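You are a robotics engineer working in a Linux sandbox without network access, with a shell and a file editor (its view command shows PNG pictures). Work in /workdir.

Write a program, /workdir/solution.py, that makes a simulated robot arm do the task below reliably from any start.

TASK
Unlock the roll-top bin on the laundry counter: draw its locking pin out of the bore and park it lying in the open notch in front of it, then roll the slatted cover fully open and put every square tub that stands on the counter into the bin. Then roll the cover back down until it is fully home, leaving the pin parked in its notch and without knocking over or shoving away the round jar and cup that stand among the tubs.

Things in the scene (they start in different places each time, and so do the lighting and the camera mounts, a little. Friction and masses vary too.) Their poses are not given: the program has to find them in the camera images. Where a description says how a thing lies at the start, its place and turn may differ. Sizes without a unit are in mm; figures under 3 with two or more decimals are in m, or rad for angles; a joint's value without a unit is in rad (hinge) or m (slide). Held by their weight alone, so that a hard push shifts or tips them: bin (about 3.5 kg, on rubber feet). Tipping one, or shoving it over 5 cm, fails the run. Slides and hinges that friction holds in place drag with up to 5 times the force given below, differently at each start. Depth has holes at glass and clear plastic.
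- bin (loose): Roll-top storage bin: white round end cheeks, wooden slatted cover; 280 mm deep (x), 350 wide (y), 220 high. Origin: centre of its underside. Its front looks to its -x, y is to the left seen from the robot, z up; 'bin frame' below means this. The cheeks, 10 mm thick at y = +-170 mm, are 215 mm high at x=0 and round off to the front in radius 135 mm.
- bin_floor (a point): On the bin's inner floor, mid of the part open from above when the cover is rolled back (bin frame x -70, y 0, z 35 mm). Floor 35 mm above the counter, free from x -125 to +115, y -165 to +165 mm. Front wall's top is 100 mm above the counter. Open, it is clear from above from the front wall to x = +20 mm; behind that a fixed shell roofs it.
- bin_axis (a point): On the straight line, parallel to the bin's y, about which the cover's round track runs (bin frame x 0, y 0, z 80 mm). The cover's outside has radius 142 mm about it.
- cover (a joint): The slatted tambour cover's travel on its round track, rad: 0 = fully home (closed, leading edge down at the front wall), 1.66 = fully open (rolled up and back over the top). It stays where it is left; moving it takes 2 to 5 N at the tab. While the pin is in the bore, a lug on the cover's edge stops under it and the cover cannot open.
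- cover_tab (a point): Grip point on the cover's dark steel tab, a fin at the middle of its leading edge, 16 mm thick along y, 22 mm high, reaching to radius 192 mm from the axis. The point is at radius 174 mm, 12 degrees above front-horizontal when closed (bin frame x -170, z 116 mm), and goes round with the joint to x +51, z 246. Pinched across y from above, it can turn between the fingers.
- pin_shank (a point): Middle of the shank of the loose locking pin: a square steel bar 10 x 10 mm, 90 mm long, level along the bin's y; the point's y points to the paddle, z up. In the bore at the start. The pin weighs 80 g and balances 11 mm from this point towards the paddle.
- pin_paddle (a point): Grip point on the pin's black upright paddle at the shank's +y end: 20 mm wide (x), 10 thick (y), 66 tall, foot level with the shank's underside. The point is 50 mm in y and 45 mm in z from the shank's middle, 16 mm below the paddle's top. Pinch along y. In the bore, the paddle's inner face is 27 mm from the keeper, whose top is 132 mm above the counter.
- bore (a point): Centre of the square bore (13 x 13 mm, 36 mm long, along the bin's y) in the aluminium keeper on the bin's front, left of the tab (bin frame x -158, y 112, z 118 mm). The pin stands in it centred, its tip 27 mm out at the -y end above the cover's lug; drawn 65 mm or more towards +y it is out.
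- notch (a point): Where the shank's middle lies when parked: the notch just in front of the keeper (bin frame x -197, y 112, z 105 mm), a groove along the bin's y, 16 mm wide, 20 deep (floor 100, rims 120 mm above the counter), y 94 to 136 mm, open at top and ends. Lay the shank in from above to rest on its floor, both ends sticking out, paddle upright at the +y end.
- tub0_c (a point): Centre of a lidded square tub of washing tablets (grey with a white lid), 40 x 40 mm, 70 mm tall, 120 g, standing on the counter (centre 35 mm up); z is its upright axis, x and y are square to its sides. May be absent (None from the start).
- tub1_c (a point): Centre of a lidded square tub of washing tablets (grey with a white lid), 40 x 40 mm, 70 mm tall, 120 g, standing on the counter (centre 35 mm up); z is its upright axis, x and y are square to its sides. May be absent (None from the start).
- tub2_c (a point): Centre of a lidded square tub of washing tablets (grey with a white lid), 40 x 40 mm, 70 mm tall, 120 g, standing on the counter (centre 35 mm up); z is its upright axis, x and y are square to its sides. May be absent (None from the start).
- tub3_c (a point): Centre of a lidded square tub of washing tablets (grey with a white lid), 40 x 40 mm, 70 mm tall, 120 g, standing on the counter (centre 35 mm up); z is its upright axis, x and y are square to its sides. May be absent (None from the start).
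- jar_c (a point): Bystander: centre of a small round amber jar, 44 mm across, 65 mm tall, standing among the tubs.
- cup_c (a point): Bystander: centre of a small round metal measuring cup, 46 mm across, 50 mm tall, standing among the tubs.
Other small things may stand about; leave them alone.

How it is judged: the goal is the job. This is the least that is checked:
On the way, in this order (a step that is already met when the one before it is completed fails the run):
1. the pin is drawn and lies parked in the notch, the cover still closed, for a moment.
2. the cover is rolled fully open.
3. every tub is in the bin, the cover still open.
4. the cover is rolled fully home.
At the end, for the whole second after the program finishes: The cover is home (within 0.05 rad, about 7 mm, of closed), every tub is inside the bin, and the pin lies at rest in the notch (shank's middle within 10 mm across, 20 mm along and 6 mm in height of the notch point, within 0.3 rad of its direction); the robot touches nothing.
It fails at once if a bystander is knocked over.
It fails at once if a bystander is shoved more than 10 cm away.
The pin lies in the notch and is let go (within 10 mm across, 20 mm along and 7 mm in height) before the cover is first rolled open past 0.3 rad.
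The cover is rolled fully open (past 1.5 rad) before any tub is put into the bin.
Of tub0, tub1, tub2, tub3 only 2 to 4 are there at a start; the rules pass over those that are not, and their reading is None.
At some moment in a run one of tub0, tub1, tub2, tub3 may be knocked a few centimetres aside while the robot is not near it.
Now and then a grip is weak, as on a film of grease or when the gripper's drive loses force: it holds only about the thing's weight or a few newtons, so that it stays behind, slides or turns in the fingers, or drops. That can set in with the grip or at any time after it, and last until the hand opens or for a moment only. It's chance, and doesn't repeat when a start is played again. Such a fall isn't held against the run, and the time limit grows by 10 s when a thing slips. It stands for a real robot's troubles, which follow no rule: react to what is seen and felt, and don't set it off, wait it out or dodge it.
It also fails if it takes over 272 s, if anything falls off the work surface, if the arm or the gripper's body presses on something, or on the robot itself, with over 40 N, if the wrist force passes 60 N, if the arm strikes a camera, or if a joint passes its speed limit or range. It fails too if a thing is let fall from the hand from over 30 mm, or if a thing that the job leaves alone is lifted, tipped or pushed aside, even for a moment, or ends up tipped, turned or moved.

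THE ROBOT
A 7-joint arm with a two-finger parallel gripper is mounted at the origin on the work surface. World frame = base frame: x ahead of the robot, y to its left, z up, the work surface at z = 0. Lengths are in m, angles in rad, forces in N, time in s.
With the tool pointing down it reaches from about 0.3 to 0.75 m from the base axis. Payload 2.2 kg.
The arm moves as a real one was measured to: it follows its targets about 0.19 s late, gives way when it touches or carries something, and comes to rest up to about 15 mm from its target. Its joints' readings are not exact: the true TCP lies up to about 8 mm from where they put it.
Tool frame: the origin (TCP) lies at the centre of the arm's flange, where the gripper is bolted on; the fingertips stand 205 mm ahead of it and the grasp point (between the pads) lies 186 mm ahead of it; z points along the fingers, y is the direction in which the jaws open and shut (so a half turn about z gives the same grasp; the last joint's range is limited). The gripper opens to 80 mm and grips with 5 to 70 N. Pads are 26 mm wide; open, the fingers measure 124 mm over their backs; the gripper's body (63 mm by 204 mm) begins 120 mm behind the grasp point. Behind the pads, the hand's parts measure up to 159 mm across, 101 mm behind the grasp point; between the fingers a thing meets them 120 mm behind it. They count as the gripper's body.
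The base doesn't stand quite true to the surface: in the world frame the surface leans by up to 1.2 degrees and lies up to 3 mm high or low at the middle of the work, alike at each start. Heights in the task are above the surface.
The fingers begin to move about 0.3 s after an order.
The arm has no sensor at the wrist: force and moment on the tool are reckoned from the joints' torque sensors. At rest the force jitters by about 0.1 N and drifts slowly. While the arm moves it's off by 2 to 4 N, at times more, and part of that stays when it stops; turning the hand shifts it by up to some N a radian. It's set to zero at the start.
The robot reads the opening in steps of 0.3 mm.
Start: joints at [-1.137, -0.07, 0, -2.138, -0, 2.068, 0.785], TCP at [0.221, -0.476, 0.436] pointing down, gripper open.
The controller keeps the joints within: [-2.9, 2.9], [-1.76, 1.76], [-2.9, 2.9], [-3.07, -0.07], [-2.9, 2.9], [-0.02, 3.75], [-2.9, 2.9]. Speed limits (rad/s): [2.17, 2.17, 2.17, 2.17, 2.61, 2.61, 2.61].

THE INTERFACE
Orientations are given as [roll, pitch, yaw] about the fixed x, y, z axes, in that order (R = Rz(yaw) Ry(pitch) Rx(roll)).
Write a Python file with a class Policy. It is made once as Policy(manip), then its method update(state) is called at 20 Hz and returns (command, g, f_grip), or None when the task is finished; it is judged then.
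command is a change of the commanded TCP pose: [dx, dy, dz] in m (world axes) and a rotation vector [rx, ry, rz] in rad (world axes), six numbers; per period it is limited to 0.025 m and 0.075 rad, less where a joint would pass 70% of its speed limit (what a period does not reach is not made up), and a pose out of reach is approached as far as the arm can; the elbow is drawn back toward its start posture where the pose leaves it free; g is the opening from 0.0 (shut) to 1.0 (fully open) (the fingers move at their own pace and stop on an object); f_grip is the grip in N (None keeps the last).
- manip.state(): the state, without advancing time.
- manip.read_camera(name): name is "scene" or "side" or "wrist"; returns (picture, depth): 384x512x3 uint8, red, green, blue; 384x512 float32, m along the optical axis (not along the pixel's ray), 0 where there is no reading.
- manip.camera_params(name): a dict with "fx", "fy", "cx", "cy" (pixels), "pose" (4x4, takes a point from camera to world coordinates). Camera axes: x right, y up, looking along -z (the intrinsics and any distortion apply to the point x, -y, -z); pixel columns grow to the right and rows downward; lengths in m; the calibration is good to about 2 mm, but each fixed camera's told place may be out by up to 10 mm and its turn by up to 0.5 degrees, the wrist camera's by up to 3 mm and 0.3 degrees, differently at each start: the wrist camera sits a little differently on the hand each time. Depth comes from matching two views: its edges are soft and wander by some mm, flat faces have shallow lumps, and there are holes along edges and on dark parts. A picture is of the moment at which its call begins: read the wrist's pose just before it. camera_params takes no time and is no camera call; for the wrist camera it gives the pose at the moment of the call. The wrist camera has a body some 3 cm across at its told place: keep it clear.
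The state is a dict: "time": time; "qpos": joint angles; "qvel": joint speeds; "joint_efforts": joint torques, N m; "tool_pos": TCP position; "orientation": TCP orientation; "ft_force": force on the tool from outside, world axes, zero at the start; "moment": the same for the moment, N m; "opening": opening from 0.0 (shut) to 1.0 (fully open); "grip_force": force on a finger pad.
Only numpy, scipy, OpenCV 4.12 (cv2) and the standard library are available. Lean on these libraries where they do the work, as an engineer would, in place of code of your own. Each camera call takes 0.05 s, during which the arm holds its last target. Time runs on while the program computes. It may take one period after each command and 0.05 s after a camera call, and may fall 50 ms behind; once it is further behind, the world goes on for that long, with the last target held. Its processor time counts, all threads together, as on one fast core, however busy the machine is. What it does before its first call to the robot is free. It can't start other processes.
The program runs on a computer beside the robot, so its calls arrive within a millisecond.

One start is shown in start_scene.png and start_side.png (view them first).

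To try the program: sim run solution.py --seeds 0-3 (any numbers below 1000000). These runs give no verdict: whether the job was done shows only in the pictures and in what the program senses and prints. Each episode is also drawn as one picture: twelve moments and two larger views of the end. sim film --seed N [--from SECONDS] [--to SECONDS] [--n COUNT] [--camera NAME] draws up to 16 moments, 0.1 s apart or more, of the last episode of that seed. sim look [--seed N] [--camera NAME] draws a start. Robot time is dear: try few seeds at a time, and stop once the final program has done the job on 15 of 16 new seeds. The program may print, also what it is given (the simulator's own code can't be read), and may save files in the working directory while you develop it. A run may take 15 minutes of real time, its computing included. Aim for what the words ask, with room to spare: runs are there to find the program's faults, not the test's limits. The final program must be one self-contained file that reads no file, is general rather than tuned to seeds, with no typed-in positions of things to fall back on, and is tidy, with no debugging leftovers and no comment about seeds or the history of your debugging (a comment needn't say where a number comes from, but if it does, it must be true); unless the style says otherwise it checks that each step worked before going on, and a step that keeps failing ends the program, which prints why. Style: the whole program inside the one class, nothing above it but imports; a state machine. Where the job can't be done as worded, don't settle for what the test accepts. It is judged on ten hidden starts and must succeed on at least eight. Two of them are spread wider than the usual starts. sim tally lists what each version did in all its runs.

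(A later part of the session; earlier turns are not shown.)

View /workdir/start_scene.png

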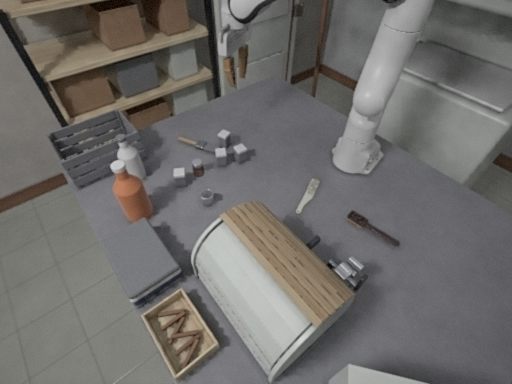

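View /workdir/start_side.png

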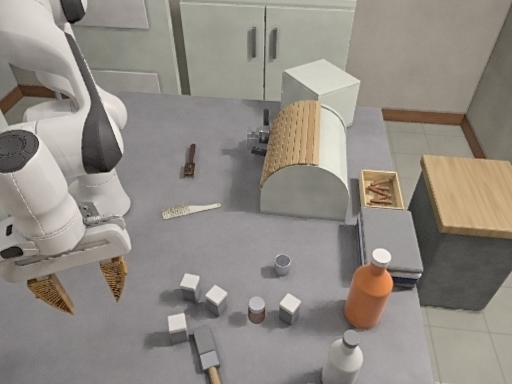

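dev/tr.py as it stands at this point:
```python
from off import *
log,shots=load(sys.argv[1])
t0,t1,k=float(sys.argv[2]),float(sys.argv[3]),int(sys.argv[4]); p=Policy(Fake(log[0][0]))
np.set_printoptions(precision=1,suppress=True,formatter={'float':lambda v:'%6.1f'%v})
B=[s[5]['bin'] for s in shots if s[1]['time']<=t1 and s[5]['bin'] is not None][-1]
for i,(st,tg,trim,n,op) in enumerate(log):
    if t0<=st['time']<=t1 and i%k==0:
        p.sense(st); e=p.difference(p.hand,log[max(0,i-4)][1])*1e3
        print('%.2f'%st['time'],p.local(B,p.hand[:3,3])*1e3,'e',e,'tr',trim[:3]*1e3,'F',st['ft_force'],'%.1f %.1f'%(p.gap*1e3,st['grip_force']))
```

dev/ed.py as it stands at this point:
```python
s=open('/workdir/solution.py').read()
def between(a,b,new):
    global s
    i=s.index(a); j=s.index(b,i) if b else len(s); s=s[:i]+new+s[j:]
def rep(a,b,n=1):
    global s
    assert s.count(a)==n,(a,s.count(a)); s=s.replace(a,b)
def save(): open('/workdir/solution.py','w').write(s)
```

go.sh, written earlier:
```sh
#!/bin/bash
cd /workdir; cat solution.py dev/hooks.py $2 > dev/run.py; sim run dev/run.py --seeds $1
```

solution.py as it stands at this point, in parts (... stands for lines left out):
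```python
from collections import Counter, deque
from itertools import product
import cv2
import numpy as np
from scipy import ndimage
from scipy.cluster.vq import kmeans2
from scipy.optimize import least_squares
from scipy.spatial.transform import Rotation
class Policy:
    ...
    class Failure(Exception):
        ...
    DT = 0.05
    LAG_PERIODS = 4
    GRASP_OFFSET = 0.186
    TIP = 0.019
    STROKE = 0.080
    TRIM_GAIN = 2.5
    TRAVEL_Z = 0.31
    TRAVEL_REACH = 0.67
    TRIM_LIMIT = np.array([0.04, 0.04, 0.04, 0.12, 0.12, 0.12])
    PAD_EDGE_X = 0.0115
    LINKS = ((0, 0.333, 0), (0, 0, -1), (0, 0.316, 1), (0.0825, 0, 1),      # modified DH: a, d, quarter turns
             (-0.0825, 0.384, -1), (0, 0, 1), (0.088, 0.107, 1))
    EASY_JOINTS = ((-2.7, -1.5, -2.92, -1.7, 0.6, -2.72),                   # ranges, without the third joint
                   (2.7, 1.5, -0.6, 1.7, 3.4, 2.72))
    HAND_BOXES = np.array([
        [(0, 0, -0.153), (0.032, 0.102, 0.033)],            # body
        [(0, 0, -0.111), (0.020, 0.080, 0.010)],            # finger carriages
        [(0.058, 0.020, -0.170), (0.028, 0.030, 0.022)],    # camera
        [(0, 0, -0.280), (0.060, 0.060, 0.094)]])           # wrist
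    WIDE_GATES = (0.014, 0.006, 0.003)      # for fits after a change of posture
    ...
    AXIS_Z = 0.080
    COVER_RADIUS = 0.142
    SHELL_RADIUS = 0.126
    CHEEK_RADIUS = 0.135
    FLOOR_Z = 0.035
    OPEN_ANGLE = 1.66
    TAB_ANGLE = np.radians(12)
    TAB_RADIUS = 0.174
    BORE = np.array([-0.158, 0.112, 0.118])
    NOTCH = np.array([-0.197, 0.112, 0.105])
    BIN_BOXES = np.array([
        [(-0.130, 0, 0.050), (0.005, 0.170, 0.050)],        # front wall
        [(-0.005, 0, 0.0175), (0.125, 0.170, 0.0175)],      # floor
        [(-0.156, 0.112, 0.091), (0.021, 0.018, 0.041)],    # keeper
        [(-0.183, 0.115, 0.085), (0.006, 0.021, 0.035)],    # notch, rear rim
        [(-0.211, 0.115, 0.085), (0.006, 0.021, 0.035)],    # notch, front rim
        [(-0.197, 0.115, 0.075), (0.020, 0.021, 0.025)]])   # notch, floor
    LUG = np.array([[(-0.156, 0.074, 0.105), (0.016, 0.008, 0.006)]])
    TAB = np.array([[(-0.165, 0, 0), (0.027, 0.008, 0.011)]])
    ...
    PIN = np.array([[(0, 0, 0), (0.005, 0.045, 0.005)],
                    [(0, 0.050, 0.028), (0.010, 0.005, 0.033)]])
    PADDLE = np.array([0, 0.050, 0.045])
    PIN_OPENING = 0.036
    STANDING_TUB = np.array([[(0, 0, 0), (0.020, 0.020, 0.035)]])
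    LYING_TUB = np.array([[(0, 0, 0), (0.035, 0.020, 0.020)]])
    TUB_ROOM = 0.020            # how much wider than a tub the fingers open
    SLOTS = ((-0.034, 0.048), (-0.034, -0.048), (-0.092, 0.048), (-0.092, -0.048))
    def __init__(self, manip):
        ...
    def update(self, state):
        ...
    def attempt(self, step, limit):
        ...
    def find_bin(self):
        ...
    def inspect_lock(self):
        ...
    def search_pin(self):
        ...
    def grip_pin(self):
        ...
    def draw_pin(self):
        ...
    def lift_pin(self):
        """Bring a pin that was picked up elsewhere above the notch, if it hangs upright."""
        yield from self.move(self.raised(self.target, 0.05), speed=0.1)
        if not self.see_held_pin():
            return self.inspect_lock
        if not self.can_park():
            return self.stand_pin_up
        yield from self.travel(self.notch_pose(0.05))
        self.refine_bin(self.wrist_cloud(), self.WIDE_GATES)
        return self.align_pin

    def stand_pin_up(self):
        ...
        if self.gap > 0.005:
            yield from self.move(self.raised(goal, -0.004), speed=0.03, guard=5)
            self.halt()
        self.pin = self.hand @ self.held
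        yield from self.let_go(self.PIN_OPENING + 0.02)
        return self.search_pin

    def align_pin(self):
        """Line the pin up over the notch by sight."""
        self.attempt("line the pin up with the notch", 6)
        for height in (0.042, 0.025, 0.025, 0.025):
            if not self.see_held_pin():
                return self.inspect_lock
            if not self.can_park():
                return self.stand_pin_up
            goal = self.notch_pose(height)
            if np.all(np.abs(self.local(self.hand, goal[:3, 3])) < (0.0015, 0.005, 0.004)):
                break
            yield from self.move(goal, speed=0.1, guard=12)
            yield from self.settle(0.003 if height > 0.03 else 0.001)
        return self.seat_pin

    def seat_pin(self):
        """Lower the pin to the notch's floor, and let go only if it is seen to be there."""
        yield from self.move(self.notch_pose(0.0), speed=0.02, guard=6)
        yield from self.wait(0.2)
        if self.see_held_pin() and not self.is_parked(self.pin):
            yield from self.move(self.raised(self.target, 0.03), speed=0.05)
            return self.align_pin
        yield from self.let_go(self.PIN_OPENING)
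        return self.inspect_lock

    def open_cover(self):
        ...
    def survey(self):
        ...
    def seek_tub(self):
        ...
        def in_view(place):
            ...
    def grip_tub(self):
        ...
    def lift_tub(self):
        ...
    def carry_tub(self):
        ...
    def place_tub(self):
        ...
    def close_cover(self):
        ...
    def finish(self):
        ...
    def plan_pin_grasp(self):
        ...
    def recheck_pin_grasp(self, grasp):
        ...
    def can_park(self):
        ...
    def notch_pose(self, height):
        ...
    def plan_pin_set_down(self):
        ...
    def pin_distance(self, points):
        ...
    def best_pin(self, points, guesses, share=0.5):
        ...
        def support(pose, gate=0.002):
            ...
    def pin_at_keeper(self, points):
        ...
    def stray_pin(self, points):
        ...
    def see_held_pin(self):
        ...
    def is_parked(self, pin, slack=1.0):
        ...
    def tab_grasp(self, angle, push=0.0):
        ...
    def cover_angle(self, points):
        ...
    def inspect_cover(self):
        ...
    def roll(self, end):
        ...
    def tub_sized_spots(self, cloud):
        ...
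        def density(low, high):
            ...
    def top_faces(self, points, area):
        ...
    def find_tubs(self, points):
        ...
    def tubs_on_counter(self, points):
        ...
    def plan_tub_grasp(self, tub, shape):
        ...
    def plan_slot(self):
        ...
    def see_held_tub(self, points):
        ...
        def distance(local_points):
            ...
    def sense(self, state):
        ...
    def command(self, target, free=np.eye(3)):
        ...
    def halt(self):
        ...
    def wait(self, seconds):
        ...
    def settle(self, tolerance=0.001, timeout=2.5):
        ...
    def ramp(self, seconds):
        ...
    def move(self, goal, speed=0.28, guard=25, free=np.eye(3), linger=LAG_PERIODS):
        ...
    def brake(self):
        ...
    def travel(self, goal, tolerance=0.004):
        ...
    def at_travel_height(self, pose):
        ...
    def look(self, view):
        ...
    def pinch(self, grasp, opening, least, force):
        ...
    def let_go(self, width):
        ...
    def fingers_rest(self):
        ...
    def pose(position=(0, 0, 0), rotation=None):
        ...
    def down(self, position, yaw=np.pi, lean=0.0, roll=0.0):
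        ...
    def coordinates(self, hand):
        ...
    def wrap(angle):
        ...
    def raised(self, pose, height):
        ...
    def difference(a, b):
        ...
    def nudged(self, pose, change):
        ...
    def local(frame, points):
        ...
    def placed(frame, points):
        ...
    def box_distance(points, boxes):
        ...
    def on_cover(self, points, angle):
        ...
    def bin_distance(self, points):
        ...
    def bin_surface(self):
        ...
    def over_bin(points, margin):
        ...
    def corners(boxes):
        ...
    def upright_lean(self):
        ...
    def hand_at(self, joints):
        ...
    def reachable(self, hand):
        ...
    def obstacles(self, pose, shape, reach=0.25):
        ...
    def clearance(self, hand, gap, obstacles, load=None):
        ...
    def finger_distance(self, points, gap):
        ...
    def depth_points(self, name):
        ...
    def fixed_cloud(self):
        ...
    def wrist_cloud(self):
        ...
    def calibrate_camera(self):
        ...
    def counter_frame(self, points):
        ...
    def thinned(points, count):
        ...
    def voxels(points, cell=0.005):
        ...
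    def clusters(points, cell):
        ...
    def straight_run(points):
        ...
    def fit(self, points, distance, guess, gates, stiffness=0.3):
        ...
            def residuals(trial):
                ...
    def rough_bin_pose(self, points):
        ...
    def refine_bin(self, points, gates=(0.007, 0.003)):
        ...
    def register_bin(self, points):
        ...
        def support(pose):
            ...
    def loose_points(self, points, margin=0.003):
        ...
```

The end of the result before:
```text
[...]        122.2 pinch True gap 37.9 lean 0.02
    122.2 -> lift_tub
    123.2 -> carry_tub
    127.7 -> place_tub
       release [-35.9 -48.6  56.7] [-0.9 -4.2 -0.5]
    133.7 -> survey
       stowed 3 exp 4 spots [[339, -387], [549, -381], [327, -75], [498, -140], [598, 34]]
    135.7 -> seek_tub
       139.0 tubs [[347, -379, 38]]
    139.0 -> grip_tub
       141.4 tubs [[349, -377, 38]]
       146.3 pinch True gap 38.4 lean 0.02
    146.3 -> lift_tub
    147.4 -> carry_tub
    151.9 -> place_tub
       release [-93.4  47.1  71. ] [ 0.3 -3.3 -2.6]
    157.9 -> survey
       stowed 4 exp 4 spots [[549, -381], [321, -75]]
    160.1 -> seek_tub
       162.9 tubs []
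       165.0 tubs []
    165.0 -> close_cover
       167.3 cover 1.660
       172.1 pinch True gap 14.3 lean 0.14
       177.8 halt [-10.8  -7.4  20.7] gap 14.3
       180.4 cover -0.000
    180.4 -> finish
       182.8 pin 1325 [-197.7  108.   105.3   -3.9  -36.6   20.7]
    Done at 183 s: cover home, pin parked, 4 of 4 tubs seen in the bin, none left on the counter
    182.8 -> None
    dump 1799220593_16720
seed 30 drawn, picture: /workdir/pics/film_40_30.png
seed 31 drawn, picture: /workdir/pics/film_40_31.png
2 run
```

```bash
cd /workdir/dev; python3 tr.py _2327 102 110 3; echo; python3 tr.py _16720 17 24.5 3
```

```text
102.22 [-198.6  154.2  203.6] e [  -0.2   -0.7    3.4   -0.2   -2.7    0.1] tr [  -1.3    0.4   10.0] F [   3.8   -3.5   -1.4] 7.8 40.0
102.38 [-198.6  154.2  203.6] e [  -0.5   -0.8    3.8   -0.6   -2.2    0.2] tr [  -1.2    0.6    8.6] F [   3.8   -3.6   -1.5] 7.8 40.0
102.53 [-198.7  154.2  203.3] e [  -2.5   -1.5    7.8   -4.2    3.2    1.7] tr [  -0.6    1.1    6.3] F [   4.1   -3.3   -1.0] 7.8 40.0
102.67 [-199.2  153.9  200.9] e [  -4.4   -2.3    8.4   -9.2   10.6    2.7] tr [   0.9    1.9    3.3] F [   4.3   -5.4    0.3] 7.8 40.0
102.83 [-198.5  154.5  197.8] e [  -3.6   -1.7    5.3   -9.6   11.4    2.9] tr [   2.4    2.6    0.9] F [   4.3   -5.0   -0.5] 7.8 40.0
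102.97 [-196.8  155.8  194.9] e [  -1.8   -0.4    2.4   -7.4    8.5    3.1] tr [   3.3    2.9   -0.4] F [   5.6   -5.6    1.0] 7.8 40.0
103.12 [-195.4  156.9  192.7] e [  -0.4    0.6    0.2   -5.0    5.2    3.4] tr [   3.6    2.8   -0.7] F [   5.4   -5.7    0.4] 7.8 40.0
103.28 [-194.9  157.3  191.6] e [   0.2    1.1   -0.8   -3.1    2.5    3.5] tr [   3.6    2.4   -0.5] F [   5.6   -6.3   -0.4] 7.8 40.0
103.70 [-194.5  157.6  191.2] e [   0.6    1.4   -1.3   -1.5    0.3    3.7] tr [   3.4    1.9   -0.0] F [   5.6   -6.3   -0.3] 7.8 40.0
103.85 [-194.6  157.7  190.0] e [   0.5    1.4    0.3   -0.4   -1.3    3.2] tr [   3.2    1.4    0.2] F [   6.0   -6.1   -0.7] 7.8 40.0
104.00 [-195.5  157.4  184.4] e [  -0.3    0.9    3.7    0.6   -2.8    1.7] tr [   3.2    1.0   -0.8] F [   4.8   -5.2    0.5] 7.8 40.0
104.15 [-196.6  156.8  176.9] e [  -1.3    0.3    1.5   -0.5   -0.8    0.6] tr [   3.6    0.8   -1.9] F [   4.3   -6.1   -1.0] 7.8 40.0
104.30 [-196.6  156.5  173.3] e [  -1.2   -0.1   -2.1   -1.5    1.0    0.0] tr [   4.1    0.8   -1.4] F [   4.8   -4.8   -0.1] 7.8 40.0
104.45 [-196.2  156.4  172.8] e [  -0.7   -0.2   -2.6   -1.2    0.5   -0.7] tr [   4.4    0.9   -0.4] F [   5.1   -4.3    0.5] 7.8 40.0
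104.60 [-195.9  156.3  172.8] e [  -0.5   -0.3   -2.6   -0.9    0.1   -1.2] tr [   4.6    1.0    0.5] F [   5.0   -4.3    0.6] 7.8 40.0
104.75 [-195.9  156.3  172.8] e [  -0.4   -0.4   -2.6   -0.9    0.1   -1.3] tr [   4.7    1.1    1.5] F [   4.9   -4.4    0.4] 7.8 40.0
104.90 [-195.9  156.2  172.8] e [  -0.4   -0.4   -2.6   -0.9    0.1   -1.3] tr [   4.9    1.2    2.5] F [   4.8   -4.3    0.4] 7.8 40.0
105.05 [-195.9  156.2  172.8] e [  -0.4   -0.4   -2.6   -0.9    0.1   -1.3] tr [   5.1    1.4    3.4] F [   4.9   -4.3    0.5] 7.8 40.0
105.20 [-195.9  156.2  172.8] e [  -0.4   -0.4   -2.6   -0.9    0.1   -1.3] tr [   5.2    1.5    4.4] F [   4.8   -4.3    0.5] 7.8 40.0
105.35 [-195.8  156.3  172.9] e [  -0.4   -0.3   -2.5   -0.8    0.0   -1.3] tr [   5.4    1.7    5.3] F [   4.7   -4.6    0.5] 7.8 40.0
105.50 [-195.4  156.5  173.3] e [   0.0   -0.1   -2.1   -0.3   -0.8   -1.3] tr [   5.4    1.7    6.2] F [   4.7   -4.6    0.3] 7.8 40.0
105.65 [-194.8  156.9  173.9] e [   0.6    0.3   -1.4    0.5   -2.0   -1.1] tr [   5.3    1.7    6.8] F [   4.9   -5.0    0.5] 7.8 40.0
105.80 [-194.3  157.2  174.4] e [   1.1    0.6   -0.9    1.1   -3.0   -0.6] tr [   4.9    1.5    7.2] F [   5.5   -4.7    0.5] 7.8 40.0
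105.95 [-194.1  157.3  174.6] e [   1.3    0.7   -0.7    1.4   -3.4   -0.2] tr [   4.4    1.2    7.5] F [   5.5   -4.7    0.6] 7.8 40.0
106.10 [-194.0  157.3  174.8] e [   1.4    0.7   -0.5    1.6   -3.7    0.2] tr [   3.9    1.0    7.7] F [   5.8   -4.5    0.4] 7.8 40.0
106.25 [-194.0  157.3  175.0] e [   1.5    0.7   -0.3    1.8   -4.1    0.3] tr [   3.4    0.7    7.8] F [   5.8   -4.3    0.1] 7.8 40.0
106.40 [-193.9  157.4  175.2] e [   1.5    0.8   -0.1    2.1   -4.4    0.4] tr [   2.8    0.4    7.9] F [   6.3   -4.2    0.0] 7.8 40.0
106.55 [-193.9  157.4  175.3] e [   1.5    0.8   -0.0    2.2   -4.6    0.4] tr [   2.3    0.1    7.9] F [   6.4   -4.5    0.2] 7.8 40.0
106.70 [-193.9  157.4  175.3] e [   1.5    0.8    0.0    2.2   -4.7    0.4] tr [   1.7   -0.2    7.9] F [   6.2   -4.6    0.2] 7.8 40.0
107.07 [-193.9  157.4  175.3] e [   1.5    0.8    0.0    2.2   -4.7    0.4] tr [   1.1   -0.5    7.9] F [   6.3   -4.5    0.1] 7.8 40.0
107.22 [-193.9  157.4  175.3] e [   1.8    0.3    0.0    1.8   -5.0    1.1] tr [   0.5   -0.7    7.9] F [   6.2   -4.5    0.2] 7.8 40.0
107.37 [-193.9  157.4  175.3] e [   2.0    0.1   -0.0    1.5   -5.2    1.5] tr [  -0.3   -0.7    7.9] F [   6.3   -4.6    0.1] 7.8 40.0
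107.52 [-194.1  157.2  175.2] e [   1.7   -0.1   -0.1    0.8   -4.3    1.4] tr [  -1.0   -0.7    7.9] F [   6.6   -4.6    0.2] 7.8 40.0
107.67 [-194.6  156.9  175.2] e [   1.2   -0.5   -0.2   -0.2   -2.8    1.4] tr [  -1.5   -0.6    8.0] F [   6.7   -4.1   -0.1] 7.8 40.0
107.82 [-195.0  156.6  175.2] e [   0.9   -0.7   -0.2   -0.9   -1.7    1.3] tr [  -1.9   -0.3    8.1] F [   6.4   -4.4   -0.1] 7.8 40.0
107.97 [-195.2  156.5  175.3] e [   0.7   -0.9   -0.0   -1.3   -1.1    1.3] tr [  -2.1   -0.0    8.1] F [   6.0   -4.3   -0.5] 7.8 40.0
108.12 [-195.3  156.4  175.4] e [   0.6   -0.9    0.0   -1.5   -0.8    1.3] tr [  -2.3    0.3    8.1] F [   5.9   -4.1   -0.5] 7.8 40.0
108.27 [-195.3  156.4  175.4] e [   0.5   -0.9    0.1   -1.3   -0.6    1.1] tr [  -2.5    0.7    8.1] F [   6.1   -4.2   -0.3] 7.8 40.0
108.70 [-195.5  156.6  175.4] e [   0.4   -0.7    0.1   -0.5   -0.1    0.2] tr [  -2.7    1.0    8.1] F [   6.9   -3.5    0.3] 7.8 40.0
108.85 [-195.5  156.6  175.4] e [   0.4   -0.7    0.1   -0.4   -0.0    0.1] tr [  -2.8    1.2    8.0] F [   6.8   -3.6    0.3] 7.8 40.0
109.00 [-195.5  156.6  175.4] e [   0.3   -0.7    1.3   -0.2    0.1    0.1] tr [  -3.0    1.5    7.7] F [   6.6   -3.6    0.4] 7.8 40.0
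109.15 [-195.5  156.7  175.4] e [   0.2   -0.7    3.5   -0.1    0.2    0.2] tr [  -3.0    1.7    6.7] F [   6.7   -3.5    0.5] 7.8 40.0
109.30 [-195.9  156.4  175.0] e [  -0.3   -0.9    6.1   -0.5    1.1    0.5] tr [  -3.0    2.0    4.7] F [   6.9   -3.9    0.7] 7.8 40.0
109.45 [-197.7  155.3  172.3] e [  -2.2   -2.0    6.9   -3.8    6.2    0.8] tr [  -2.5    2.6    2.2] F [   6.1   -3.6    0.5] 7.8 40.0
109.60 [-198.2  155.1  170.2] e [  -2.8   -2.3    8.5   -4.8    8.1    1.3] tr [  -2.1    2.9    1.3] F [   4.9   -3.6    5.4] 7.8 40.0
109.75 [-198.0  155.2  170.3] e [   0.5    0.3    0.3    1.2   -1.7    0.0] tr [  -2.1    2.9    1.3] F [   5.7   -3.6    3.0] 7.8 40.0

17.02 [-149.9  244.3  179.1] e [   1.9    3.6   -8.6   -0.3    3.2   -7.5] tr [   1.2    1.3    8.3] F [  -2.7   -3.2   -2.3] 7.8 40.0
17.17 [-148.8  244.1  189.8] e [   2.8    3.4   -3.7    0.2    0.2   -8.6] tr [   0.2   -0.0   10.6] F [  -2.7   -3.6   -2.4] 7.8 40.0
17.45 [-149.6  242.8  197.0] e [   1.8    2.1    3.5   -0.1   -1.7   -9.3] tr [  -0.6   -1.0    9.9] F [  -1.8   -3.2   -1.3] 7.8 40.0
17.60 [-149.5  241.9  196.9] e [   2.8    3.0    3.4   -1.2   -0.7  -10.6] tr [  -1.4   -1.8    8.6] F [  -1.3   -4.4   -1.9] 7.8 40.0
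17.75 [-151.3  236.5  195.3] e [   5.2    5.7    2.2   -6.2    3.5  -13.2] tr [  -1.4   -1.8    8.6] F [  -0.2   -3.1   -1.0] 7.8 40.0
17.90 [-157.2  224.5  193.5] e [   5.8    6.5    1.1  -15.3   11.6  -13.1] tr [  -1.4   -1.8    8.6] F [  -0.3   -2.9   -2.1] 7.8 40.0
18.05 [-165.4  209.1  193.5] e [   5.4    6.6    1.8  -23.2   18.3  -12.6] tr [  -1.4   -1.8    8.6] F [  -0.8   -2.6   -0.5] 7.8 40.0
18.20 [-173.4  193.0  194.0] e [   5.3    6.2    2.9  -26.0   20.0  -12.3] tr [  -1.4   -1.8    8.6] F [  -1.8   -2.0   -0.7] 7.8 40.0
18.35 [-181.1  177.6  194.0] e [   4.6    4.8    3.5  -26.8   20.5  -12.4] tr [  -2.0   -2.4    8.1] F [  -1.7   -3.3   -1.8] 7.8 40.0
18.50 [-187.7  165.7  193.8] e [   3.0    2.9    3.8  -25.7   19.2  -11.5] tr [  -3.3   -3.8    6.7] F [  -1.5   -1.8   -1.9] 7.8 40.0
18.65 [-192.0  158.5  193.0] e [   0.6   -0.4    3.1  -20.1   11.4   -6.9] tr [  -3.9   -4.1    5.4] F [  -0.6   -3.4   -0.9] 7.8 40.0
18.80 [-194.6  155.6  191.7] e [  -2.0   -3.2    1.8  -14.1    2.7   -1.4] tr [  -3.4   -3.2    4.6] F [  -2.5   -2.1    0.1] 7.8 40.0
18.95 [-195.6  155.2  190.6] e [  -3.1   -3.7    0.6   -9.5   -3.3    2.5] tr [  -2.4   -1.8    4.2] F [  -2.5   -2.4    0.4] 7.8 40.0
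19.10 [-195.6  156.0  189.9] e [  -3.0   -2.9   -0.0   -4.7   -5.2    3.6] tr [  -1.2   -0.6    4.2] F [  -2.1   -3.4   -0.5] 7.8 40.0
19.25 [-195.3  156.7  190.1] e [  -2.8   -2.1    0.2   -0.6   -5.3    3.0] tr [  -0.1    0.3    4.2] F [  -2.0   -4.4   -0.1] 7.8 40.0
19.40 [-195.4  157.0  190.1] e [  -2.8   -1.9    0.2    1.7   -4.5    1.9] tr [   0.9    1.0    4.1] F [  -2.5   -4.4    0.0] 7.8 40.0
19.55 [-195.4  157.0  190.1] e [  -2.8   -1.8    0.2    2.7   -3.9    0.8] tr [   1.9    1.7    4.0] F [  -2.5   -4.2   -0.5] 7.8 40.0
19.70 [-195.4  157.0  190.1] e [  -2.8   -1.9    0.2    3.1   -3.6    0.3] tr [   3.0    2.4    4.0] F [  -2.2   -4.4   -0.7] 7.8 40.0
19.85 [-195.4  157.0  190.1] e [  -2.8   -1.9    0.2    3.2   -3.6    0.1] tr [   4.0    3.1    3.9] F [  -2.1   -4.5   -0.8] 7.8 40.0
20.00 [-195.3  157.0  190.2] e [  -2.7   -1.8    0.3    3.3   -3.8    0.1] tr [   5.1    3.8    3.8] F [  -2.0   -4.4   -1.1] 7.8 40.0
20.15 [-194.7  157.4  190.8] e [  -2.1   -1.5    0.9    4.0   -5.0    0.1] tr [   5.9    4.4    3.6] F [  -1.5   -4.4   -0.7] 7.8 40.0
20.48 [-193.2  158.2  190.7] e [  -0.6   -0.6    0.8    4.1   -5.4    0.1] tr [   6.2    4.7    3.2] F [  -1.6   -2.7   -0.0] 7.8 40.0
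20.62 [-193.6  157.9  188.0] e [  -1.3   -0.6    3.1    1.9   -1.7   -1.2] tr [   6.5    4.9    2.4] F [  -1.4   -3.0    0.1] 7.8 40.0
20.77 [-192.7  157.8  181.4] e [  -0.9   -0.1    5.0   -0.2    1.4   -2.1] tr [   7.0    5.0    0.6] F [  -1.7   -3.5    0.1] 7.8 40.0
20.93 [-191.7  157.9  174.5] e [   0.1    0.0    0.7   -2.2    4.6   -1.3] tr [   7.0    5.0   -0.3] F [  -0.9   -2.4   -1.3] 7.8 40.0
21.07 [-191.0  158.0  171.3] e [   0.9    0.1   -2.5   -2.8    5.4   -0.3] tr [   6.8    5.0    0.3] F [  -1.0   -2.4   -1.7] 7.8 40.0
21.23 [-190.5  158.3  171.1] e [   1.4    0.4   -2.7   -2.0    4.0    0.1] tr [   6.3    4.9    1.3] F [  -1.3   -2.9   -1.9] 7.8 40.0
21.38 [-190.2  158.5  171.2] e [   1.7    0.6   -2.5   -1.3    2.9    0.2] tr [   5.7    4.7    2.3] F [  -1.3   -2.2   -1.9] 7.8 40.0
21.52 [-190.0  158.5  171.3] e [   1.8    0.7   -2.5   -1.1    2.5    0.2] tr [   5.0    4.4    3.2] F [  -1.5   -2.3   -1.7] 7.8 40.0
21.68 [-190.0  158.6  171.3] e [   1.9    0.7   -2.5   -1.0    2.4    0.2] tr [   4.3    4.2    4.2] F [  -1.5   -2.1   -1.5] 7.8 40.0
21.82 [-190.0  158.6  171.3] e [   1.9    0.7   -2.5   -1.0    2.4    0.2] tr [   3.6    3.9    5.1] F [  -1.5   -2.2   -1.6] 7.8 40.0
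21.98 [-189.9  158.6  171.5] e [   1.9    0.7   -2.2   -0.8    2.0    0.2] tr [   2.9    3.7    6.0] F [  -1.9   -2.2   -1.5] 7.8 40.0
22.12 [-189.7  158.8  172.5] e [   2.2    0.9   -1.3    0.2    0.4    0.2] tr [   2.1    3.4    6.6] F [  -2.0   -1.6   -1.7] 7.8 40.0
22.27 [-189.4  159.0  173.6] e [   2.5    1.1   -0.1    1.3   -1.6    0.2] tr [   1.2    3.0    6.8] F [  -1.4   -2.8   -1.7] 7.8 40.0
22.43 [-189.2  159.2  174.5] e [   2.7    1.4    0.7    2.2   -3.1    0.5] tr [   0.2    2.5    6.6] F [  -1.9   -2.9   -0.9] 7.8 40.0
22.57 [-189.2  159.4  174.9] e [   2.7    1.6    1.1    2.6   -3.7    0.9] tr [  -0.8    1.9    6.2] F [  -2.0   -3.0   -1.2] 7.8 40.0
22.73 [-189.3  159.5  174.8] e [   2.6    1.6    1.0    2.5   -3.6    1.1] tr [  -1.7    1.3    5.8] F [  -1.5   -3.0   -1.3] 7.8 40.0
22.88 [-189.8  159.2  174.4] e [   2.0    1.3    0.6    2.0   -2.6    1.1] tr [  -2.6    0.8    5.6] F [  -1.5   -2.8   -1.0] 7.8 40.0
23.02 [-190.6  158.7  173.9] e [   1.2    0.9    0.1    1.3   -1.5    1.1] tr [  -3.1    0.4    5.5] F [  -2.1   -2.5   -1.2] 7.8 40.0
23.18 [-191.2  158.3  173.6] e [   0.6    0.4   -0.2    1.0   -0.9    0.9] tr [  -3.4    0.2    5.5] F [  -1.4   -3.0   -0.8] 7.8 40.0
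23.53 [-191.8  157.9  173.7] e [   0.0    0.1   -0.1    0.9   -0.8    0.8] tr [  -3.5    0.2    5.5] F [  -0.5   -3.3   -1.7] 7.8 40.0
23.68 [-192.1  157.7  173.5] e [  -0.3   -0.1    0.4    0.6   -0.2    0.8] tr [  -3.4    0.2    5.5] F [  -0.9   -2.9   -1.7] 7.8 40.0
23.83 [-192.9  157.2  172.6] e [  -1.1   -0.6    1.4   -0.4    1.5    0.5] tr [  -3.1    0.3    5.1] F [  -1.1   -2.2   -0.8] 7.8 40.0
23.98 [-194.4  156.2  171.1] e [  -2.6   -1.4    2.7   -2.1    4.5    0.1] tr [  -2.3    0.7    4.3] F [  -0.7   -1.8   -0.7] 7.8 40.0
24.13 [-195.3  155.6  169.0] e [  -3.6   -1.9    4.0   -2.0    4.5   -0.3] tr [  -1.1    1.4    2.9] F [  -1.3   -1.7    0.4] 7.8 40.0
24.28 [-194.8  156.0  168.6] e [  -3.1   -1.4    7.3   -0.0    1.1   -0.5] tr [  -1.1    1.4    2.9] F [  -0.7   -1.3    3.8] 7.8 40.0
```

```bash
cd /workdir/dev; python3 - <<'E'
from ed import *
between("    def align_pin","    def seat_pin",'''    def align_pin(self):
        """Line the pin up over the notch by sight.

        The last corrections are made while creeping down, because joints that keep
        moving one way follow their targets, while those that stop or reverse stick.
        """
        self.attempt("line the pin up with the notch", 6)
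        for height, speed in ((0.048, 0.1), (0.032, 0.015), (0.023, 0.01)):
            if not self.see_held_pin():
                return self.inspect_lock
            if not self.can_park():
                return self.stand_pin_up
            yield from self.move(self.notch_pose(height), speed, guard=8, linger=2)
            if height > 0.04:
                yield from self.settle(0.004)
        return self.seat_pin

''')
rep("""        yield from self.move(self.notch_pose(0.0), speed=0.02, guard=6)
""","""        if not self.see_held_pin():
            return self.inspect_lock
        yield from self.move(self.notch_pose(0.0), speed=0.015, guard=6)
""")
rep("self.notch_pose(0.05)","self.notch_pose(0.06)")
save()
E
cat > inj_p.py <<'E'


_B2 = Policy
class Policy(_B2):
    def open_cover(s):
        yield from s.wait(0.05); print('PARKED')
E
./go.sh 31,24,25,12 dev/inj_p.py p | grep -v -- "->"; python3 tr.py -1 19 27 4
```

```text
seed 31: ran (31.4 s, 2.25 s of it while the program computed)
  peaks (forces smoothed over 0.04 s; joint_speed as a share of its limit): {'wrist_N': 3.35, 'joint_speed': 0.33}
  printed:
       bin d [  6.6  -0.7   3.6 -10.4 -19.2 -26. ]
       6.5 pin 1063 [-157.8  112.2  118.1   -4.3    5.2   -8. ]
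       13.9 pinch True gap 7.8 lean 0.02
       13.9 pin 821 [-159.5  110.   118.4   -6.7   26.5  -14.2]
       16.5 pin 1652 [-160.9  196.2  122.    -4.5   19.    -1.5]
       17.4 pin 1633 [-154.5  196.3  149.8   -4.5   26.5   -8.9]
       19.7 pin 1604 [-201.3  110.9  152.4   10.7  -15.7   -3.5]
       21.3 pin 1694 [-197.4  109.2  136.4   10.5  -48.4  -29.4]
       22.9 pin 1750 [-194.1  110.4  128.1    5.1   -5.4   -1.1]
       25.2 pin 1648 [-197.3  111.3  105.3    5.2   83.5   12. ]
       29.7 pin 1285 [-198.3  107.6  105.2    0.3   33.   -20.9]
    PARKED
    dump 1799220784_27455
seed 24: ran (31.12 s, 2.17 s of it while the program computed)
  peaks (forces smoothed over 0.04 s; joint_speed as a share of its limit): {'wrist_N': 3.29, 'joint_speed': 0.32}
  printed:
       bin d [  6.4  -1.4   1.9 -15.4 -16.  -19.4]
       6.5 pin 1059 [-157.2  112.8  118.2    1.8   -5.4  -19.4]
       13.9 pinch True gap 7.8 lean 0.03
       13.9 pin 799 [-159.3  110.8  118.8   -5.3   36.2  -14.2]
       16.4 pin 1691 [-161.6  193.3  121.8   -2.8   54.   -18.9]
       17.4 pin 1690 [-155.8  193.1  149.5   -5.7    5.2  -20.3]
       19.5 pin 1651 [-201.   109.7  152.9    6.5    6.6   -0.5]
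       21.1 pin 1737 [-197.2  109.6  135.9   -2.5   24.3    1.6]
       22.5 pin 1732 [-195.1  110.9  128.4   -0.2   19.9    8.6]
       24.9 pin 1794 [-196.4  111.6  105.4   -3.4  106.5    8. ]
       29.3 pin 1172 [-196.7  110.5  105.3    0.4  -21.6   51.1]
    PARKED
    dump 1799220784_36464
seed 25: ran (30.94 s, 2.49 s of it while the program computed)
  peaks (forces smoothed over 0.04 s; joint_speed as a share of its limit): {'wrist_N': 2.76, 'joint_speed': 0.34}
  printed:
       bin d [  9.4 -12.7   5.  -19.9 -15.8 -19.8]
       6.5 pin 892 [-157.5  112.3  117.9   -3.4   13.2   -5.1]
       13.5 pinch True gap 7.8 lean 0.00
       13.5 pin 749 [-158.7  108.7  118.5  -12.5   26.9   12.4]
       16.1 pin 1613 [-162.   195.4  121.1  -14.1   38.1    7.9]
       16.9 pin 1713 [-153.8  195.9  148.5  -14.    29.     0.7]
       19.1 pin 1585 [-200.3  109.7  153.    -1.4   10.4    8.1]
       20.7 pin 1576 [-196.4  108.5  136.2   -3.    37.8   16. ]
       22.1 pin 1679 [-194.3  110.2  128.6   -2.8   21.7   20.1]
       24.5 pin 1473 [-196.8  110.2  105.2   -0.9   89.6   18.7]
       29.1 pin 1204 [-197.   107.2  105.    -0.1   -2.3   -3.7]
    PARKED
    dump 1799220784_22526
seed 12: ran (32.64 s, 2.44 s of it while the program computed)
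  peaks (forces smoothed over 0.04 s; joint_speed as a share of its limit): {'wrist_N': 3.78, 'joint_speed': 0.28}
  printed:
       bin d [  5.1  -7.8   6.  -14.7 -15.6 -18.7]
       6.4 pin 992 [-157.2  112.1  117.7   -1.3   13.7   -4.1]
       13.8 pinch True gap 7.8 lean 0.01
       13.8 pin 862 [-159.   109.9  118.2   -7.7   45.2   -1.6]
       16.5 pin 1689 [-161.6  196.4  121.3   -8.3   40.6    5.8]
       17.5 pin 1726 [-154.8  197.6  148.7   -5.9   28.3   -9.4]
       20.9 pin 1670 [-196.5  112.2  151.3    6.3    7.    -7.6]
       22.6 pin 1659 [-197.8  110.1  138.5   -7.8   22.2   -4.9]
       24.0 pin 1767 [-197.1  109.3  127.6    0.8    7.9    0.6]
       26.5 pin 1645 [-197.   110.4  105.1    2.3   28.9    2.6]
       31.0 pin 1182 [-197.6  106.4  105.     0.1  -19.   -46.9]
    PARKED
    dump 1799220784_64599
seed 12 drawn, picture: /workdir/pics/film_44_12.png
seed 24 drawn, picture: /workdir/pics/film_44_24.png
seed 25 drawn, picture: /workdir/pics/film_44_25.png
seed 31 drawn, picture: /workdir/pics/film_44_31.png
4 run
19.12 [-194.2  156.2  198.6] e [  -1.5   -1.4    2.1  -11.5    7.8   -3.3] tr [  -6.1   -6.2    5.1] F [  -0.4    2.6    0.2] 7.8 40.0
19.32 [-196.9  152.7  197.3] e [  -4.6   -4.5    0.7   -4.5    0.0    0.2] tr [  -4.2   -4.3    4.5] F [  -0.2    3.6    0.0] 7.8 40.0
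19.52 [-196.8  153.0  196.6] e [  -4.3   -4.3   -0.0   -1.1   -3.9    1.8] tr [  -2.0   -2.1    4.4] F [   0.1    3.5   -0.3] 7.8 40.0
19.73 [-196.3  153.3  196.8] e [  -3.8   -4.0    0.2    0.1   -5.5    1.9] tr [   0.0   -0.0    4.4] F [   0.1    3.2   -0.3] 7.8 40.0
19.93 [-196.2  153.3  196.8] e [  -3.8   -4.1    0.2    0.1   -5.5    1.7] tr [   1.9    2.0    4.3] F [   0.1    3.3   -0.2] 7.8 40.0
20.12 [-196.1  153.5  197.0] e [  -3.7   -3.8    0.4    1.2   -5.4    1.0] tr [   3.8    4.0    4.2] F [   0.1    3.2   -0.4] 7.8 40.0
20.32 [-195.0  155.0  198.3] e [  -2.4   -2.5    1.7    4.2   -7.0    0.2] tr [   5.3    5.5    3.6] F [   0.9    2.8   -0.5] 7.8 40.0
20.52 [-193.2  157.1  198.0] e [  -0.4   -0.6    1.4    5.8   -7.6   -0.2] tr [   5.9    6.2    2.7] F [   0.6    3.4   -0.6] 7.8 40.0
20.73 [-191.7  158.6  196.5] e [   1.3    0.8   -0.1    5.4   -6.8   -0.3] tr [   5.5    6.0    2.5] F [   0.0    3.3   -1.7] 7.8 40.0
20.93 [-190.8  159.5  195.5] e [   2.2    1.6   -1.1    5.0   -6.3   -0.2] tr [   4.6    5.3    2.8] F [  -0.2    2.9   -1.6] 7.8 40.0
21.36 [-190.5  159.8  195.5] e [   2.6    1.9   -0.9    5.2   -6.5   -0.1] tr [   3.3    4.4    3.3] F [  -0.1    2.5   -1.6] 7.8 40.0
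21.56 [-191.0  159.2  195.1] e [   1.8    1.4    0.1    3.3   -4.3   -0.1] tr [   2.2    3.6    3.5] F [  -0.1    1.8   -1.6] 7.8 40.0
21.76 [-191.4  158.6  193.5] e [   1.1    0.9    1.2    1.1   -1.7   -0.1] tr [   1.6    3.1    3.1] F [  -0.7    1.5   -0.9] 7.8 40.0
21.96 [-191.7  157.8  190.1] e [   0.2    0.2    1.4   -2.3    2.5   -0.1] tr [   1.3    2.8    2.4] F [   0.2    2.5   -0.7] 7.8 40.0
22.16 [-192.2  156.9  186.3] e [  -0.7   -0.6    1.1   -6.1    7.4   -0.1] tr [   1.4    3.0    1.8] F [   0.3    2.8   -0.3] 7.8 40.0
22.36 [-192.5  156.2  183.3] e [  -1.4   -1.3    0.9   -9.2   11.2   -0.1] tr [   2.0    3.5    1.3] F [  -1.2    3.1   -0.7] 7.8 40.0
22.56 [-192.1  156.4  181.8] e [  -1.1   -1.0    0.9   -8.9   11.0    0.0] tr [   2.7    4.1    0.8] F [  -0.3    1.3   -1.5] 7.8 40.0
22.97 [-190.5  158.0  181.7] e [   0.6    0.5    0.8   -4.2    5.6    0.2] tr [   2.5    4.0    0.4] F [  -1.2    0.8   -1.2] 7.8 40.0
23.17 [-190.2  158.3  180.5] e [   1.1    0.9    0.7   -1.8    2.8   -0.0] tr [   2.0    3.6    0.0] F [  -1.4    0.5   -1.2] 7.8 40.0
23.37 [-190.7  157.8  177.8] e [   0.8    0.8   -0.0   -0.4    1.4   -0.3] tr [   1.6    3.2   -0.1] F [  -1.2    0.9   -0.3] 7.8 40.0
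23.57 [-191.3  157.1  175.1] e [   0.3    0.5   -0.5    0.3    0.9   -0.4] tr [   1.3    2.9    0.1] F [  -0.5    1.2   -1.0] 7.8 40.0
23.77 [-191.9  156.4  172.9] e [  -0.0    0.2   -0.5    0.7    0.8   -0.4] tr [   1.3    2.7    0.3] F [   1.1    2.1   -1.9] 7.8 40.0
23.97 [-192.2  156.0  171.7] e [  -0.3    0.0   -0.4    0.9    0.7   -0.3] tr [   1.4    2.7    0.5] F [   1.1    2.4   -1.9] 7.8 40.0
24.43 [-192.2  155.9  171.5] e [  -0.3    0.0   -0.4    1.1    0.5   -0.2] tr [   1.5    2.7    0.7] F [   1.2    2.5   -2.4] 7.8 40.0
24.63 [-192.2  155.9  171.4] e [  -0.3    0.0    0.3    1.2    0.3   -0.2] tr [   1.7    2.7    0.8] F [   1.4    2.8   -2.1] 7.8 40.0
24.83 [-192.4  155.7  170.3] e [  -0.5   -0.2    1.3    1.5    0.1   -0.3] tr [   1.9    2.7    0.3] F [   0.9    2.9   -1.1] 7.8 40.0
25.03 [-192.6  155.7  167.4] e [  -0.7   -0.3    1.4    1.5    0.2   -0.3] tr [   2.2    2.8   -0.4] F [   1.1    2.1   -1.3] 7.8 40.0
25.23 [-192.6  156.0  162.9] e [  -0.5   -0.2    0.6    1.2    0.7   -0.4] tr [   2.5    3.0   -0.9] F [  -1.3    1.7   -1.4] 7.8 40.0
25.43 [-192.4  156.3  158.3] e [  -0.3    0.0   -0.1    0.9    1.1   -0.4] tr [   2.7    3.0   -1.0] F [  -1.4    1.2   -2.2] 7.8 40.0
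25.63 [-192.2  156.6  154.4] e [  -0.0    0.2   -0.4    0.9    1.2   -0.5] tr [   2.7    2.9   -0.8] F [  -0.7    2.9   -0.5] 7.8 40.0
25.83 [-192.2  156.8  151.4] e [   0.1    0.3   -0.4    1.0    1.1   -0.5] tr [   2.7    2.8   -0.6] F [  -1.3    3.5   -0.2] 7.8 40.0
26.03 [-192.3  156.8  149.3] e [   0.0    0.3   -0.3    1.1    1.1   -0.6] tr [   2.7    2.7   -0.4] F [  -1.2    3.8    0.2] 7.8 40.0
26.23 [-192.2  156.9  148.7] e [   0.1    0.3   -0.2    1.3    0.9   -0.6] tr [   2.7    2.5   -0.3] F [  -0.5    2.9    0.9] 7.8 40.0
26.43 [-192.2  156.9  148.7] e [   0.1    0.3   -0.2    1.3    0.8   -0.6] tr [   2.7    2.5   -0.3] F [  -0.5    2.7    0.9] 7.8 40.0
26.91 [-192.2  156.9  148.7] e [   0.1    0.3   -0.2    1.3    0.8   -0.6] tr [   2.7    2.5   -0.3] F [  -0.7    2.7    1.0] 7.8 40.0
```

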